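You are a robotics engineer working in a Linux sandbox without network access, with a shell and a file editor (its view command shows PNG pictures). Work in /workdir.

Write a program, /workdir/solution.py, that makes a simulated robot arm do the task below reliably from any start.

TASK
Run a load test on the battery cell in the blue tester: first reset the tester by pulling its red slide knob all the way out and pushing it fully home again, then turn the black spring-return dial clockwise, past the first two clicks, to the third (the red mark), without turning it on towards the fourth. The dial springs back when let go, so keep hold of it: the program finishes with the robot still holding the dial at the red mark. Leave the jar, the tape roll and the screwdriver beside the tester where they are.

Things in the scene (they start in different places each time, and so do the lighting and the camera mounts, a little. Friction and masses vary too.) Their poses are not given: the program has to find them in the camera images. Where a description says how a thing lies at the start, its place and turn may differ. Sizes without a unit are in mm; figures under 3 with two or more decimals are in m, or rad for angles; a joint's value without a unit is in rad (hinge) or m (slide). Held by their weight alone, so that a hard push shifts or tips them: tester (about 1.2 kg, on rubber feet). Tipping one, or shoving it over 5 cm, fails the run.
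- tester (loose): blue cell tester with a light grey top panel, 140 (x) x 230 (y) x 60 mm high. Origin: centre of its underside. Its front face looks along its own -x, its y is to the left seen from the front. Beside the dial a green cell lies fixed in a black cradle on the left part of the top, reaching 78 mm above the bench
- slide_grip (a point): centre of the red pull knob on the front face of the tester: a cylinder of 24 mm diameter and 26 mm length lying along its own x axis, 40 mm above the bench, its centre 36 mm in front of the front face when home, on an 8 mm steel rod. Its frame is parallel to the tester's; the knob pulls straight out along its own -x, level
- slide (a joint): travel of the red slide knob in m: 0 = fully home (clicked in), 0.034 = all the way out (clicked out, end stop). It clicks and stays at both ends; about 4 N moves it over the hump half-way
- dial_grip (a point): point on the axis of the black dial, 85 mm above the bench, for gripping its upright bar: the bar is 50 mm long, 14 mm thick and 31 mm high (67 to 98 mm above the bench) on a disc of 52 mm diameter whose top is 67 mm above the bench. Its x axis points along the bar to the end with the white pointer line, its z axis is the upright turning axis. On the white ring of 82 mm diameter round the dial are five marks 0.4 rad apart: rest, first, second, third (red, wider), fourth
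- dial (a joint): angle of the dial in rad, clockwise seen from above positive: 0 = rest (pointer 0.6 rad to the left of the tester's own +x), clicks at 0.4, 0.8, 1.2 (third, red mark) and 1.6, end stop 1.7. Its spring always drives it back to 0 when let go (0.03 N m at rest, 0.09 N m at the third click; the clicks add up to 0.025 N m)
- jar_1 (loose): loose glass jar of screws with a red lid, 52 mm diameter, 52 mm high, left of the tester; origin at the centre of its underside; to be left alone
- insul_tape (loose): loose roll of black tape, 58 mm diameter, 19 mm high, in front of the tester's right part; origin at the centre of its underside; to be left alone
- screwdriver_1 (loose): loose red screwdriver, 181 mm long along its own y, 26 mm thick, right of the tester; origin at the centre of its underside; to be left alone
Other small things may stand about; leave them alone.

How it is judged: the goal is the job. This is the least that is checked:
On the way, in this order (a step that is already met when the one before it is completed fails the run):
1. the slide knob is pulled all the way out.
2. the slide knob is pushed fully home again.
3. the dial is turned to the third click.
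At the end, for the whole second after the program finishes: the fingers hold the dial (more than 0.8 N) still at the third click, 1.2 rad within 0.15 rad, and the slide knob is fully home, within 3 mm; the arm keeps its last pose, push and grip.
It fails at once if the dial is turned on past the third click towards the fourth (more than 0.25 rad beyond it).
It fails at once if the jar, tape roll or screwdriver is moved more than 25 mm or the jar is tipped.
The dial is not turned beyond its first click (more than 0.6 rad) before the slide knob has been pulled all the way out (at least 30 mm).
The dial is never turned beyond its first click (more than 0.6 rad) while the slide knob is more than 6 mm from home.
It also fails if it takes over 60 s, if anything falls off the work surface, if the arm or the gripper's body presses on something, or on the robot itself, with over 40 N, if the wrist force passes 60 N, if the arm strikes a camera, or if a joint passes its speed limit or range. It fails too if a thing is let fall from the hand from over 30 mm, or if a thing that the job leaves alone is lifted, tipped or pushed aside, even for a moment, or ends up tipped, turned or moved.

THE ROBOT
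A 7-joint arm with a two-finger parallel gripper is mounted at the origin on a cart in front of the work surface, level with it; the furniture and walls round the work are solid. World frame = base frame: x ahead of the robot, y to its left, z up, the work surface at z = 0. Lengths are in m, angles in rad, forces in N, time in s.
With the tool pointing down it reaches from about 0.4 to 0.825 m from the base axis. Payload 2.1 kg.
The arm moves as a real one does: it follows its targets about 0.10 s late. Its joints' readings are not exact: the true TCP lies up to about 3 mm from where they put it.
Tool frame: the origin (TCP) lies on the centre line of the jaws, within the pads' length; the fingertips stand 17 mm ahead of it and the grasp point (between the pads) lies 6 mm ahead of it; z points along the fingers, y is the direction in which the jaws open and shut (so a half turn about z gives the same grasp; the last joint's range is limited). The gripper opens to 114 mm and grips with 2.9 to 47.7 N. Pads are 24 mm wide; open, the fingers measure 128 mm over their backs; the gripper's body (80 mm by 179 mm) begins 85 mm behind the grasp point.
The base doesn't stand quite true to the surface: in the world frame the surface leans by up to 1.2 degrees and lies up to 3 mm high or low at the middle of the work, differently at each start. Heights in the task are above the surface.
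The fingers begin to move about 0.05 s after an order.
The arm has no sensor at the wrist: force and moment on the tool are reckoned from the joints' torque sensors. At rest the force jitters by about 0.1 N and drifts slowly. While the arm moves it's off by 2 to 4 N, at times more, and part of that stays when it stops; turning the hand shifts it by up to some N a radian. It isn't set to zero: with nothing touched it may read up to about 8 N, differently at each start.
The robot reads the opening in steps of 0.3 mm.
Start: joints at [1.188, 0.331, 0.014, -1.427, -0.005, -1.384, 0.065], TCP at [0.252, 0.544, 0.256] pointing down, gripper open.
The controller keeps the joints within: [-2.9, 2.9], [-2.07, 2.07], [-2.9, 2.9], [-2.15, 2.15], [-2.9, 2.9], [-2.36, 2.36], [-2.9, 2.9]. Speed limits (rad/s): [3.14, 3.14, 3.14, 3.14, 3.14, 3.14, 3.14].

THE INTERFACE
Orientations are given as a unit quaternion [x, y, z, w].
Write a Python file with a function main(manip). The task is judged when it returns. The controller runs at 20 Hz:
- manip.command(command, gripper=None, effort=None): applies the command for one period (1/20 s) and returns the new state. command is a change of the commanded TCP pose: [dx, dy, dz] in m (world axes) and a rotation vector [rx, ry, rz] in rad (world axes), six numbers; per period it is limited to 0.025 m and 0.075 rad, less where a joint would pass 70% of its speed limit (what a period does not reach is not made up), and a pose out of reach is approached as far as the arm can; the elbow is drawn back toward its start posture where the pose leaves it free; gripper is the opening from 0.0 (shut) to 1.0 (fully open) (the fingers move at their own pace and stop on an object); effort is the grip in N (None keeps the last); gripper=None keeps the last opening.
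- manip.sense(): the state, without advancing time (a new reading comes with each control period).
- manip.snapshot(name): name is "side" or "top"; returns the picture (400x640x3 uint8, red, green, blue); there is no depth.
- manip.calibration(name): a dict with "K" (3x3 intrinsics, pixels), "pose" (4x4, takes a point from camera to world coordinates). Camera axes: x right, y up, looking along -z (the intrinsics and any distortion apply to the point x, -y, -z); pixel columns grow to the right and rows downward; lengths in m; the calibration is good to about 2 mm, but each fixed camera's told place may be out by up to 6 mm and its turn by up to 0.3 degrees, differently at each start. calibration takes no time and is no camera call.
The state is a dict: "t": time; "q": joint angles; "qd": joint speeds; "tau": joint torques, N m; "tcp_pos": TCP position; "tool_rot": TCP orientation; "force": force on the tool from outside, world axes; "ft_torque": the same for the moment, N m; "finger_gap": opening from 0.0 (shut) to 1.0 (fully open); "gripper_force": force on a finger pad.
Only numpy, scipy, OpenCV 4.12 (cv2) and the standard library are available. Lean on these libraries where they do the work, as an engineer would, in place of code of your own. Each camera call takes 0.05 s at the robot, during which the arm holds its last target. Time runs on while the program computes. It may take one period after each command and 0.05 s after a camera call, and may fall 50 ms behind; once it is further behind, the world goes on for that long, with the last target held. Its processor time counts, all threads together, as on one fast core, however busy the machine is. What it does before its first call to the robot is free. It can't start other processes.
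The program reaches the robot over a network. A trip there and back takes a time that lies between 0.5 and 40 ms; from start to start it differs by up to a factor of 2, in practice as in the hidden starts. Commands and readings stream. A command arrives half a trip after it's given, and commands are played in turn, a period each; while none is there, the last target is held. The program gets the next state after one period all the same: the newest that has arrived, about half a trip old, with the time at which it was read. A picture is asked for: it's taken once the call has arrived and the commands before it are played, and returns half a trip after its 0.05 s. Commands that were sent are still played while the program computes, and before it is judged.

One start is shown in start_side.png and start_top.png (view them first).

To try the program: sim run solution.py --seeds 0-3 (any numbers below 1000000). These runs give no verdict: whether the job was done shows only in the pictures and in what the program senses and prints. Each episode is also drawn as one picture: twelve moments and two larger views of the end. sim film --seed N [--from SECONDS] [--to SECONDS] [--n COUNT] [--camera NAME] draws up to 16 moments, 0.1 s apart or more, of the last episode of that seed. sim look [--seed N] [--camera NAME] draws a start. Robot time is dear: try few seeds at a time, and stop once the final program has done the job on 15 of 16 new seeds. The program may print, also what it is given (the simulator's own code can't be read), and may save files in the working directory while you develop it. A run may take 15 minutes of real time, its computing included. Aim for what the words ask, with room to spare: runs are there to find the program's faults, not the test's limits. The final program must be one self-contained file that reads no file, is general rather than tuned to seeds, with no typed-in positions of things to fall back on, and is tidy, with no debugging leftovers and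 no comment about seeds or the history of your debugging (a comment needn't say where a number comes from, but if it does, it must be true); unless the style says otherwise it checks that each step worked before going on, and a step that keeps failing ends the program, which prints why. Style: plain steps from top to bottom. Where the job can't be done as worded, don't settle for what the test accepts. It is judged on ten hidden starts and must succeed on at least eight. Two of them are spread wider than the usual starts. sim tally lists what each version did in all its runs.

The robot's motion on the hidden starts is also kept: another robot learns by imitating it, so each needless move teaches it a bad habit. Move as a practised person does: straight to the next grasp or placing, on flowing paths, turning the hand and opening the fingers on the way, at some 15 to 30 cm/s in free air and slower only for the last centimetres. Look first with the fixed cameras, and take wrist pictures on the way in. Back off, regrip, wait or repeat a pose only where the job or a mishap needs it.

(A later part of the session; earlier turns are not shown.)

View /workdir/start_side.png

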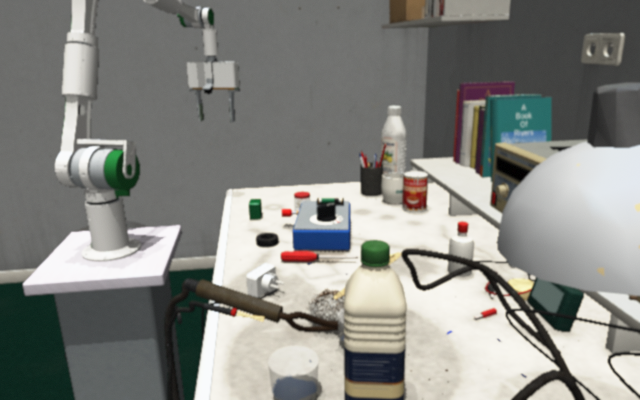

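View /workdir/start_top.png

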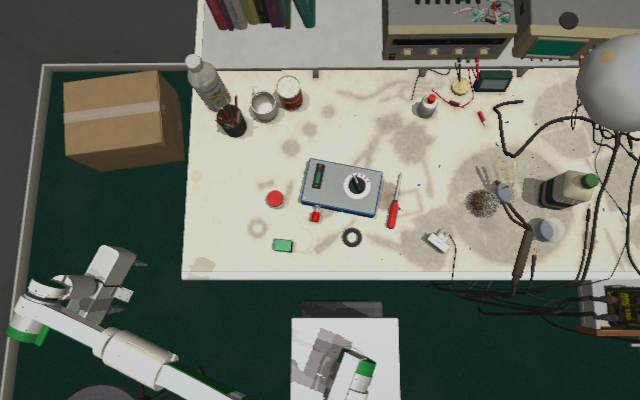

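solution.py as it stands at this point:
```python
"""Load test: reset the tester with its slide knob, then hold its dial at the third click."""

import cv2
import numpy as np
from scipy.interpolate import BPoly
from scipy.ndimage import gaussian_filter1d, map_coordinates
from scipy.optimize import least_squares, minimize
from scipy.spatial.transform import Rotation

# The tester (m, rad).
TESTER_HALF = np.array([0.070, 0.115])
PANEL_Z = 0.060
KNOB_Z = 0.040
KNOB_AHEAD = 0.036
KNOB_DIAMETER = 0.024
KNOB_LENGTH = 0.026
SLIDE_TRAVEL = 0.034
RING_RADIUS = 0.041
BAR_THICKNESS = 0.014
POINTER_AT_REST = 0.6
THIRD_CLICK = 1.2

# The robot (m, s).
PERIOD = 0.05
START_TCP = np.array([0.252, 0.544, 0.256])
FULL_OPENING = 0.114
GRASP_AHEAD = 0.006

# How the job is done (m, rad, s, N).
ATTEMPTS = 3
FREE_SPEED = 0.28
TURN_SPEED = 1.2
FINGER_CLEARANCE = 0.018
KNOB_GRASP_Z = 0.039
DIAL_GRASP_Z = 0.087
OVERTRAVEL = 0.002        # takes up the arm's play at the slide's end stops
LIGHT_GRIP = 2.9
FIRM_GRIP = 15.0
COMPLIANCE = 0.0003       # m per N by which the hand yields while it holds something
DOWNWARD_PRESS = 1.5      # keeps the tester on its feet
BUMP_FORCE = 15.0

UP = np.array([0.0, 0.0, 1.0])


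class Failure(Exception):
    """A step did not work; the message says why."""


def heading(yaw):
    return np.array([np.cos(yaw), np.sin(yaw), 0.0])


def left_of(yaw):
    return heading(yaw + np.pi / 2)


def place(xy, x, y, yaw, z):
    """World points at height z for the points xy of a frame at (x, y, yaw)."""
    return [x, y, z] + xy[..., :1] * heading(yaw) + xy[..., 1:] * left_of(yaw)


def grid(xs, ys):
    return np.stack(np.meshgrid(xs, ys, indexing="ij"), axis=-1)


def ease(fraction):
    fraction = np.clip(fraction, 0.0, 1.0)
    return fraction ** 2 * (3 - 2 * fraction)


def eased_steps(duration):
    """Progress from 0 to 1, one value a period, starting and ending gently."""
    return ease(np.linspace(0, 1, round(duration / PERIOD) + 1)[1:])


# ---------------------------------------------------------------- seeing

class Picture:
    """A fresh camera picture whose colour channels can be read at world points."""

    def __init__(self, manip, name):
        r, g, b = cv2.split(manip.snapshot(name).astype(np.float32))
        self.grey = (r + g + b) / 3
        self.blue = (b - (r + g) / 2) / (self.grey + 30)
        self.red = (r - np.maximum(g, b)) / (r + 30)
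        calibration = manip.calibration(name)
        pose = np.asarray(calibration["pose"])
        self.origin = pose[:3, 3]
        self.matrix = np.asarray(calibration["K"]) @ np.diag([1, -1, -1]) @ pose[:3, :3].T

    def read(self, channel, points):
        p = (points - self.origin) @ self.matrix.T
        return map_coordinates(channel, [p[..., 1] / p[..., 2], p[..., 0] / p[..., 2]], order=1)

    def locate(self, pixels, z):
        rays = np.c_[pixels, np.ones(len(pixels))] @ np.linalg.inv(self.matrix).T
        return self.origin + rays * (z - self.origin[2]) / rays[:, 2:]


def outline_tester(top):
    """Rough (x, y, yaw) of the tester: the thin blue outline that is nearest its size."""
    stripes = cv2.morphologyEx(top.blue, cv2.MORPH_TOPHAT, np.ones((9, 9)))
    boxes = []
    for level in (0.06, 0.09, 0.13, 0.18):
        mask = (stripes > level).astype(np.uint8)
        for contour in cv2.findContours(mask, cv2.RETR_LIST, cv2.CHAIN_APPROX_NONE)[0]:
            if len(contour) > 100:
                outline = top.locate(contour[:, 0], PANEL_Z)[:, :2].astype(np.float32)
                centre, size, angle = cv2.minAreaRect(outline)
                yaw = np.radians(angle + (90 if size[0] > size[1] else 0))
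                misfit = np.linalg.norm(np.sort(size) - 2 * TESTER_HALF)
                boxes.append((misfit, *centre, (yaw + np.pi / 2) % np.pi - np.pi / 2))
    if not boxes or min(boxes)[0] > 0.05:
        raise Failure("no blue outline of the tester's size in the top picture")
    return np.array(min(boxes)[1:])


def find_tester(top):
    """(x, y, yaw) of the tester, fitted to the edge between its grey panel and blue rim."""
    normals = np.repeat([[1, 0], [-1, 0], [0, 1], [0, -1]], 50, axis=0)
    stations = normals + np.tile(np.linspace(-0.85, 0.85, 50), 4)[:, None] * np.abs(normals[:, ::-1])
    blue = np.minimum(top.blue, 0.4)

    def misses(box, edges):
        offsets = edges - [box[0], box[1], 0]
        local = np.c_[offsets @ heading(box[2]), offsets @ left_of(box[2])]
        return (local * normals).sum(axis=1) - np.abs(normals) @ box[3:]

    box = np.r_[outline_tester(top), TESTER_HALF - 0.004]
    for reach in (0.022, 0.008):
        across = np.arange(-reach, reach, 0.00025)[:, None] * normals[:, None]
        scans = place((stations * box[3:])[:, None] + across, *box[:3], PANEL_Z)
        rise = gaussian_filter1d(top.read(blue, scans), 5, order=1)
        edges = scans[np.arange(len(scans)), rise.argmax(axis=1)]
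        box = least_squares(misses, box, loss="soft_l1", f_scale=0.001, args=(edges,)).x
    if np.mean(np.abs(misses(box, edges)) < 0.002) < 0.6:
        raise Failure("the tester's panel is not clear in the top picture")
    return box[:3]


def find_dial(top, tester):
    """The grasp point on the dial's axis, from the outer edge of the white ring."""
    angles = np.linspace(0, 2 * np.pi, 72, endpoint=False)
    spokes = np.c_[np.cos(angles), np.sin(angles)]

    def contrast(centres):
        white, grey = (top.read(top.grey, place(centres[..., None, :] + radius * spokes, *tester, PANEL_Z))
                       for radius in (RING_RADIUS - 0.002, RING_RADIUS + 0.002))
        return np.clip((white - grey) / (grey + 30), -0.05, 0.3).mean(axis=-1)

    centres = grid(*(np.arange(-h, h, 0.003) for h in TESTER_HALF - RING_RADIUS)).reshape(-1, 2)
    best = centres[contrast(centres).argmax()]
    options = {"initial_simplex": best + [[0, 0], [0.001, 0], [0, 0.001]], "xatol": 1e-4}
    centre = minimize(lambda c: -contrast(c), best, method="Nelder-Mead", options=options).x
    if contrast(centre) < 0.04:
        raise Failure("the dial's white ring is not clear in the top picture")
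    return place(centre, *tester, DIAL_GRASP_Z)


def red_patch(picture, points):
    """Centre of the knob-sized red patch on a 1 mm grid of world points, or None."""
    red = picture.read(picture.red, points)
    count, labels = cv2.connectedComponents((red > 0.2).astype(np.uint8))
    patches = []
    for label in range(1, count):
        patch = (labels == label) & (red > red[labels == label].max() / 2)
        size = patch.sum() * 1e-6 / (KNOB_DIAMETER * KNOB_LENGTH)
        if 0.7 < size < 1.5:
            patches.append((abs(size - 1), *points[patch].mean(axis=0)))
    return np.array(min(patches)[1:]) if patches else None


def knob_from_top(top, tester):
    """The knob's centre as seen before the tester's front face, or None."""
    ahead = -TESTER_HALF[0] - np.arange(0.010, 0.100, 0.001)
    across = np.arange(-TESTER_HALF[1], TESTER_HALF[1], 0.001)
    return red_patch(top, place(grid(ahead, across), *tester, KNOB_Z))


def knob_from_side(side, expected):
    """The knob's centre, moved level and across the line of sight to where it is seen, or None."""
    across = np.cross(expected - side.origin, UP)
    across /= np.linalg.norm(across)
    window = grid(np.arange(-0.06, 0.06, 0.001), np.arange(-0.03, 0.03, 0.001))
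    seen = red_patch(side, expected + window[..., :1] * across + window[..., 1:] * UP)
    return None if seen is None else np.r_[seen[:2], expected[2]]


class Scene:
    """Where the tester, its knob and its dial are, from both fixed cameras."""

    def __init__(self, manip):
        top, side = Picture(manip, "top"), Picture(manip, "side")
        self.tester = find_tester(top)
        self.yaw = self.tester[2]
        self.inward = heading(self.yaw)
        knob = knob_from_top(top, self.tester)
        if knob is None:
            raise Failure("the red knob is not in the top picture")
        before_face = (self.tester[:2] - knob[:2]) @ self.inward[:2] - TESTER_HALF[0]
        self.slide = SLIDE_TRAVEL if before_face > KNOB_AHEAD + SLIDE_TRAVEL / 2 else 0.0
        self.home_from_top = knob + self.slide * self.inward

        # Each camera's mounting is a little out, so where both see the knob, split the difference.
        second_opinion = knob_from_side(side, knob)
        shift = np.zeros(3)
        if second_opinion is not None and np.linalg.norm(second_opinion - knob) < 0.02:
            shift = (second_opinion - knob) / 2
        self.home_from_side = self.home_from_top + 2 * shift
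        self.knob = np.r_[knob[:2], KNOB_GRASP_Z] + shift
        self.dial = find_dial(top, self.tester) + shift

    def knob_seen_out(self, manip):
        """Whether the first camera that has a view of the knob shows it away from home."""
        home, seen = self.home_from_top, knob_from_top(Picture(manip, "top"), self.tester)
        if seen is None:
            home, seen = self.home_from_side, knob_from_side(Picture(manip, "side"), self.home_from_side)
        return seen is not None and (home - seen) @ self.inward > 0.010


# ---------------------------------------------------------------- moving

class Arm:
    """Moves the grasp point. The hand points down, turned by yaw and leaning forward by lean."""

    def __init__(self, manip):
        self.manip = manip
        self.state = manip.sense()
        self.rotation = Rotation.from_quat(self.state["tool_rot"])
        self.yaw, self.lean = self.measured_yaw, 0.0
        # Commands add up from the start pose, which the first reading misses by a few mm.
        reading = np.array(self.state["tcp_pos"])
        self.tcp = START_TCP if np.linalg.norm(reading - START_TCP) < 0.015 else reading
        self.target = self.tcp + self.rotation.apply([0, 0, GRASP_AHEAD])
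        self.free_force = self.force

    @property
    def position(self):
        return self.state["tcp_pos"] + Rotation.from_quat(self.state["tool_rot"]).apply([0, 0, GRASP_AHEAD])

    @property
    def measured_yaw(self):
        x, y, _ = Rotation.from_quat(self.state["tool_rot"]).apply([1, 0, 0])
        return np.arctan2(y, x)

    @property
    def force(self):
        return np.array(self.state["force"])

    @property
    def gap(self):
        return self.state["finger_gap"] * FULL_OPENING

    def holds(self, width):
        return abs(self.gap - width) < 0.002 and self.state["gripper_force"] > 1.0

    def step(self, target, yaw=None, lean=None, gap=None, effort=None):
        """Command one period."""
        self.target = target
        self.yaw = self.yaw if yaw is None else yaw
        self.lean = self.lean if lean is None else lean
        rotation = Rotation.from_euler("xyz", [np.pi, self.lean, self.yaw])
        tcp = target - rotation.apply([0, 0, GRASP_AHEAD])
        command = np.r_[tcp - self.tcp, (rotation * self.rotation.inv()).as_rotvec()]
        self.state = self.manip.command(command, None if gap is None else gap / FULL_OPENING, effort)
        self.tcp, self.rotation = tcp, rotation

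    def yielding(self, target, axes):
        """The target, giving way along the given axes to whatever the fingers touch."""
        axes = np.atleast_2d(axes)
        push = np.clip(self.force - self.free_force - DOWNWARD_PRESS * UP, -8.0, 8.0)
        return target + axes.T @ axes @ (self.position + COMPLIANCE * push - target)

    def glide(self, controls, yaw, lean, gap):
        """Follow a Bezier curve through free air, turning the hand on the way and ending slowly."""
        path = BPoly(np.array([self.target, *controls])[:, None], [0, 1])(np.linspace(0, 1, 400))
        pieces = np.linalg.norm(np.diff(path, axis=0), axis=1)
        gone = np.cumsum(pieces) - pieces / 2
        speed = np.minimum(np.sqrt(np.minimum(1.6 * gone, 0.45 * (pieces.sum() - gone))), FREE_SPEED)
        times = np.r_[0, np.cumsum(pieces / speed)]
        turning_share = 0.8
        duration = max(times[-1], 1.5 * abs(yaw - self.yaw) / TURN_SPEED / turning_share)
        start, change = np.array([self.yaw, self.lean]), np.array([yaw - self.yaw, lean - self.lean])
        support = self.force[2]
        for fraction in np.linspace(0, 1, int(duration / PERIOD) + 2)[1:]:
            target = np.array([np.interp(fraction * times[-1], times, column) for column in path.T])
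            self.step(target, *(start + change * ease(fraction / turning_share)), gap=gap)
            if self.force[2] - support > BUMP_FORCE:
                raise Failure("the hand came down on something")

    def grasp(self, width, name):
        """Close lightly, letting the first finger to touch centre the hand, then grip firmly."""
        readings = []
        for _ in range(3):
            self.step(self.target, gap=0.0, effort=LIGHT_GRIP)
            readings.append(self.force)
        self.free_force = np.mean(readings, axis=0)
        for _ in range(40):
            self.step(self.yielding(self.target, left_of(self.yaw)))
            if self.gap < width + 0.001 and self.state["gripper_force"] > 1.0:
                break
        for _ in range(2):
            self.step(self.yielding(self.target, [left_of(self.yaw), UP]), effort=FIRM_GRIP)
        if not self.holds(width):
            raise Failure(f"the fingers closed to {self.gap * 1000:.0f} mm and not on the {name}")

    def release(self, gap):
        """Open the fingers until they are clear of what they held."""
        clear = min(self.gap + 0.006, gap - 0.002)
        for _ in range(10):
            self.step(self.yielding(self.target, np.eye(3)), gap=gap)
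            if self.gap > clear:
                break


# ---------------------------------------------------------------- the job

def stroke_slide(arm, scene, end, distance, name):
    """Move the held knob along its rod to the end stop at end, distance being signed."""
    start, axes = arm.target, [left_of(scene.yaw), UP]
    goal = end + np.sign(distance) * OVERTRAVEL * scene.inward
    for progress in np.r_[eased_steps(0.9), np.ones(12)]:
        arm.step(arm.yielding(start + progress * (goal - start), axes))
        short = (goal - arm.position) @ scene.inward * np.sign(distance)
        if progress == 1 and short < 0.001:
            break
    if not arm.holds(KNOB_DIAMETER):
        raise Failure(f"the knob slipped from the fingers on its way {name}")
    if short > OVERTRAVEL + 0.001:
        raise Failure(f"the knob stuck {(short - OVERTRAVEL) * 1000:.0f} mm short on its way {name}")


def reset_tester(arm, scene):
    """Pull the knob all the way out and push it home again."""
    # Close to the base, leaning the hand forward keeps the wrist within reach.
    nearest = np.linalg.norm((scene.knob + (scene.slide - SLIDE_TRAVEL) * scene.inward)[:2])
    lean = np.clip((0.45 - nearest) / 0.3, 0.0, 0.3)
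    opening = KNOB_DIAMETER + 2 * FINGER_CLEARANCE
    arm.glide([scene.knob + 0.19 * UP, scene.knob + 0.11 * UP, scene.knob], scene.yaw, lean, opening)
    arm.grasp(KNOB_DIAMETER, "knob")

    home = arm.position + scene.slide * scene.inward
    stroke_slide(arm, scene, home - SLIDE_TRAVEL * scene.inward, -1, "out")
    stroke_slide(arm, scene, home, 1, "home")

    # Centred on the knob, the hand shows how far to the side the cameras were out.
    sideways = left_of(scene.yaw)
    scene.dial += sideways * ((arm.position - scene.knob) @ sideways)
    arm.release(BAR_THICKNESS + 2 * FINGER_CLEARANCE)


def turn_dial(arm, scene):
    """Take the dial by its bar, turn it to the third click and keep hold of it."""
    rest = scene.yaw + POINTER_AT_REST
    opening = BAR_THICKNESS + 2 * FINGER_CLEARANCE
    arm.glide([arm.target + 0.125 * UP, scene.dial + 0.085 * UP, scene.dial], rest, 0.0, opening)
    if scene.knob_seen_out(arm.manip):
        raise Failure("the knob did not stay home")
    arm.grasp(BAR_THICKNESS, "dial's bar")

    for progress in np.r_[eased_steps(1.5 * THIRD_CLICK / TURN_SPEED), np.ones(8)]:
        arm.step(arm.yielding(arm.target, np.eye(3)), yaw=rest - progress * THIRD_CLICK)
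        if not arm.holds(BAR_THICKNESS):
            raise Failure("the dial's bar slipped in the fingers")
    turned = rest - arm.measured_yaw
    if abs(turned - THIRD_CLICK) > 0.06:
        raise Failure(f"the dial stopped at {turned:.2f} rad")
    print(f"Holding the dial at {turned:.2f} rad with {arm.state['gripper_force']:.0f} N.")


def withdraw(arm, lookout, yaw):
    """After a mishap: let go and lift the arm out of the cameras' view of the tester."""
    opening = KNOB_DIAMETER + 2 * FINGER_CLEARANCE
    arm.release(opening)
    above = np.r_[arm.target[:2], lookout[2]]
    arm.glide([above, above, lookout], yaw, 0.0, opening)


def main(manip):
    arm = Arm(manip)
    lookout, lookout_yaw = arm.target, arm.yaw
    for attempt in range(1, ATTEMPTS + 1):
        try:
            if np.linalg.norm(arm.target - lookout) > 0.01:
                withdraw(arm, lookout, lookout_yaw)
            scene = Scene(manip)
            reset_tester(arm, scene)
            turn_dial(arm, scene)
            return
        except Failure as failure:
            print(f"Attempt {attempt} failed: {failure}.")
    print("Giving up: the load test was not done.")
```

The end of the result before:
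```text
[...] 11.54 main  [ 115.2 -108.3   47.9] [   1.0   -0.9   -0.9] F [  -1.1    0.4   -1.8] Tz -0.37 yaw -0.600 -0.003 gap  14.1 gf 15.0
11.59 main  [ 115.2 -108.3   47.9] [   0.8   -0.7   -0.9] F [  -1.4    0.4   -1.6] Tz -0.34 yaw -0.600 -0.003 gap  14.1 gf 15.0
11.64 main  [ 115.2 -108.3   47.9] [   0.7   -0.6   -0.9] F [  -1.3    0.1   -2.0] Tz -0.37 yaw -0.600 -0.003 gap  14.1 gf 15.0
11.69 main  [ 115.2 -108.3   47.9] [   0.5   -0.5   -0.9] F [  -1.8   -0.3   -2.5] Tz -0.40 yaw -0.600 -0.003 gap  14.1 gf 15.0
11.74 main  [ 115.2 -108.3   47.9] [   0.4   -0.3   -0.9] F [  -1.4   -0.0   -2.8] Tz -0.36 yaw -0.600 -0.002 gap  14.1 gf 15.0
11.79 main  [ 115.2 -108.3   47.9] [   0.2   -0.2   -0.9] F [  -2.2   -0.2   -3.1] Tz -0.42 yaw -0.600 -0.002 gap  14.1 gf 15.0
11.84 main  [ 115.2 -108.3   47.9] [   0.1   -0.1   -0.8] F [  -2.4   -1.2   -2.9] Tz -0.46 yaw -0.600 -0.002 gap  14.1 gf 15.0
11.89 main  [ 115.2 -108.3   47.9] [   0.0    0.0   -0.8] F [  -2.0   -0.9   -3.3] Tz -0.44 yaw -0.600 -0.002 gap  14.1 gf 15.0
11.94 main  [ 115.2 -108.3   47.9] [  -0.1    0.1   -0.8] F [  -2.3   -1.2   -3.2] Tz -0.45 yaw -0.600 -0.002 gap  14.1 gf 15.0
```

```bash
cd /workdir; python3 - <<'E'
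s=open('solution.py').read()
def rep(a,b):
    global s
    assert a in s,a
    s=s.replace(a,b)
rep("DOWNWARD_PRESS = 1.5 ","DOWNWARD_PRESS = 1.0 ")
rep("LIGHT_GRIP = 2.9\n","CLOSING_SPEED = 0.08\nLIGHT_GRIP = 2.9\n")
rep("""        self.free_force = self.force

""","""        self.free_force = self.smooth_force = self.force

""")
rep("""        self.tcp, self.rotation = tcp, rotation
""","""        self.tcp, self.rotation = tcp, rotation
        self.smooth_force = 0.65 * self.smooth_force + 0.35 * self.force
""")
rep("np.clip(self.force - self.free_force","np.clip(self.smooth_force - self.free_force")
a=s.index("        readings = []");b=s.index("        for _ in range(2):")
s=s[:a]+"""        opening = self.gap
        for count in range(1, 50):
            gap = max(opening - count * PERIOD * CLOSING_SPEED, 0.0)
            if count <= 4:    # no finger can be touching yet, so zero the force
                self.step(self.target, gap=gap, effort=LIGHT_GRIP)
                self.free_force = self.smooth_force
            else:
                self.step(self.yielding(self.target, left_of(self.yaw)), gap=gap)
            if self.gap < width + 0.001:
                break
"""+s[b:]
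rep("UP]), effort=FIRM_GRIP)","UP]), gap=0.0, effort=FIRM_GRIP)")
rep("        for _ in range(2):","        for _ in range(3):")
a=s.index("def stroke_slide");b=s.index("def reset_tester")
s=s[:a]+'''def stroke_slide(arm, scene, stop, direction, name):
    """Move the held knob along its rod, in direction, until the hand has arrived at stop."""
    start, goal = arm.target, stop + OVERTRAVEL * direction
    periods_at_stop = 0
    for progress in np.r_[eased_steps(0.9), np.ones(20)]:
        arm.step(arm.yielding(start + progress * (goal - start), [left_of(scene.yaw), UP]))
        if not arm.holds(KNOB_DIAMETER):
            raise Failure(f"the knob slipped from the fingers on its way {name}")
        short = (stop - arm.position) @ direction
        periods_at_stop += short < 0.001
        if progress == 1 and periods_at_stop >= 3:
            return
    if short > 0.002:
        raise Failure(f"the knob stuck {short * 1000:.0f} mm short on its way {name}")


'''+s[b:]
rep('scene.inward, -1, "out")','scene.inward, -scene.inward, "out")')
rep('home, 1, "home")','home, scene.inward, "home")')
open('solution.py','w').write(s)
E
cat solution.py harness.py > exp.py; for s in 102 140 153 151 150; do sim run exp.py --seeds $s | grep -v '^1 run'; done
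```

```text
seed 102: ran (15.94 s)
  peaks (forces smoothed over 0.04 s; joint_speed as a share of its limit): {'wrist_N': 7.88, 'joint_speed': 0.36}
  printed:
    Holding the dial at 1.20 rad with 15 N.
    a23214 t 10.2 yaw 0.10 side [-7.   0.1  0. ] tester moved [0. 0. 0.] -0.000 knob [-0.  0.  0.] 0.0 dial 1.203 q4min -2.02
seed 102 drawn, picture: /workdir/pics/film_13_102.png
seed 140: ran (16.52 s)
  peaks (forces smoothed over 0.04 s; joint_speed as a share of its limit): {'wrist_N': 9.15, 'joint_speed': 0.36}
  printed:
    Holding the dial at 1.20 rad with 15 N.
    8521c5 t 10.5 yaw -0.73 side [0. 0. 0.] tester moved [ 0.  -0.1  0. ] 0.000 knob [-0.9  0.  -0. ] 0.0 dial 1.201 q4min -1.96
seed 140 drawn, picture: /workdir/pics/film_14_140.png
seed 153: ran (15.83 s)
  peaks (forces smoothed over 0.04 s; joint_speed as a share of its limit): {'wrist_N': 7.55, 'joint_speed': 0.36}
  printed:
    Holding the dial at 1.20 rad with 15 N.
    3d6613 t 10.3 yaw 0.71 side [ 1.1 -0.1  0. ] tester moved [-1.3 -0.6  0. ] -0.016 knob [-0.4  0.9  0. ] 0.0 dial 1.186 q4min -2.03
seed 153 drawn, picture: /workdir/pics/film_15_153.png
seed 151: ran (16.9 s)
  peaks (forces smoothed over 0.04 s; joint_speed as a share of its limit): {'wrist_N': 8.38, 'joint_speed': 0.36}
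  printed:
    Holding the dial at 1.20 rad with 15 N.
    16bec1 t 10.6 yaw -0.38 side [-0.4  0.   0. ] tester moved [-0.1 -0.2  0. ] 0.001 knob [-0.3 -0.4  0. ] 0.0 dial 1.204 q4min -2.00
seed 151 drawn, picture: /workdir/pics/film_16_151.png
seed 150: ran (15.22 s)
  peaks (forces smoothed over 0.04 s; joint_speed as a share of its limit): {'wrist_N': 8.75, 'joint_speed': 0.36}
  printed:
    Holding the dial at 1.20 rad with 15 N.
    dbcc52 t 9.8 yaw 0.21 side [-0.5  0.   0. ] tester moved [-0.  -0.3  0. ] 0.003 knob [-0.2 -0.6  0. ] 0.0 dial 1.200 q4min -1.82
seed 150 drawn, picture: /workdir/pics/film_17_150.png
```

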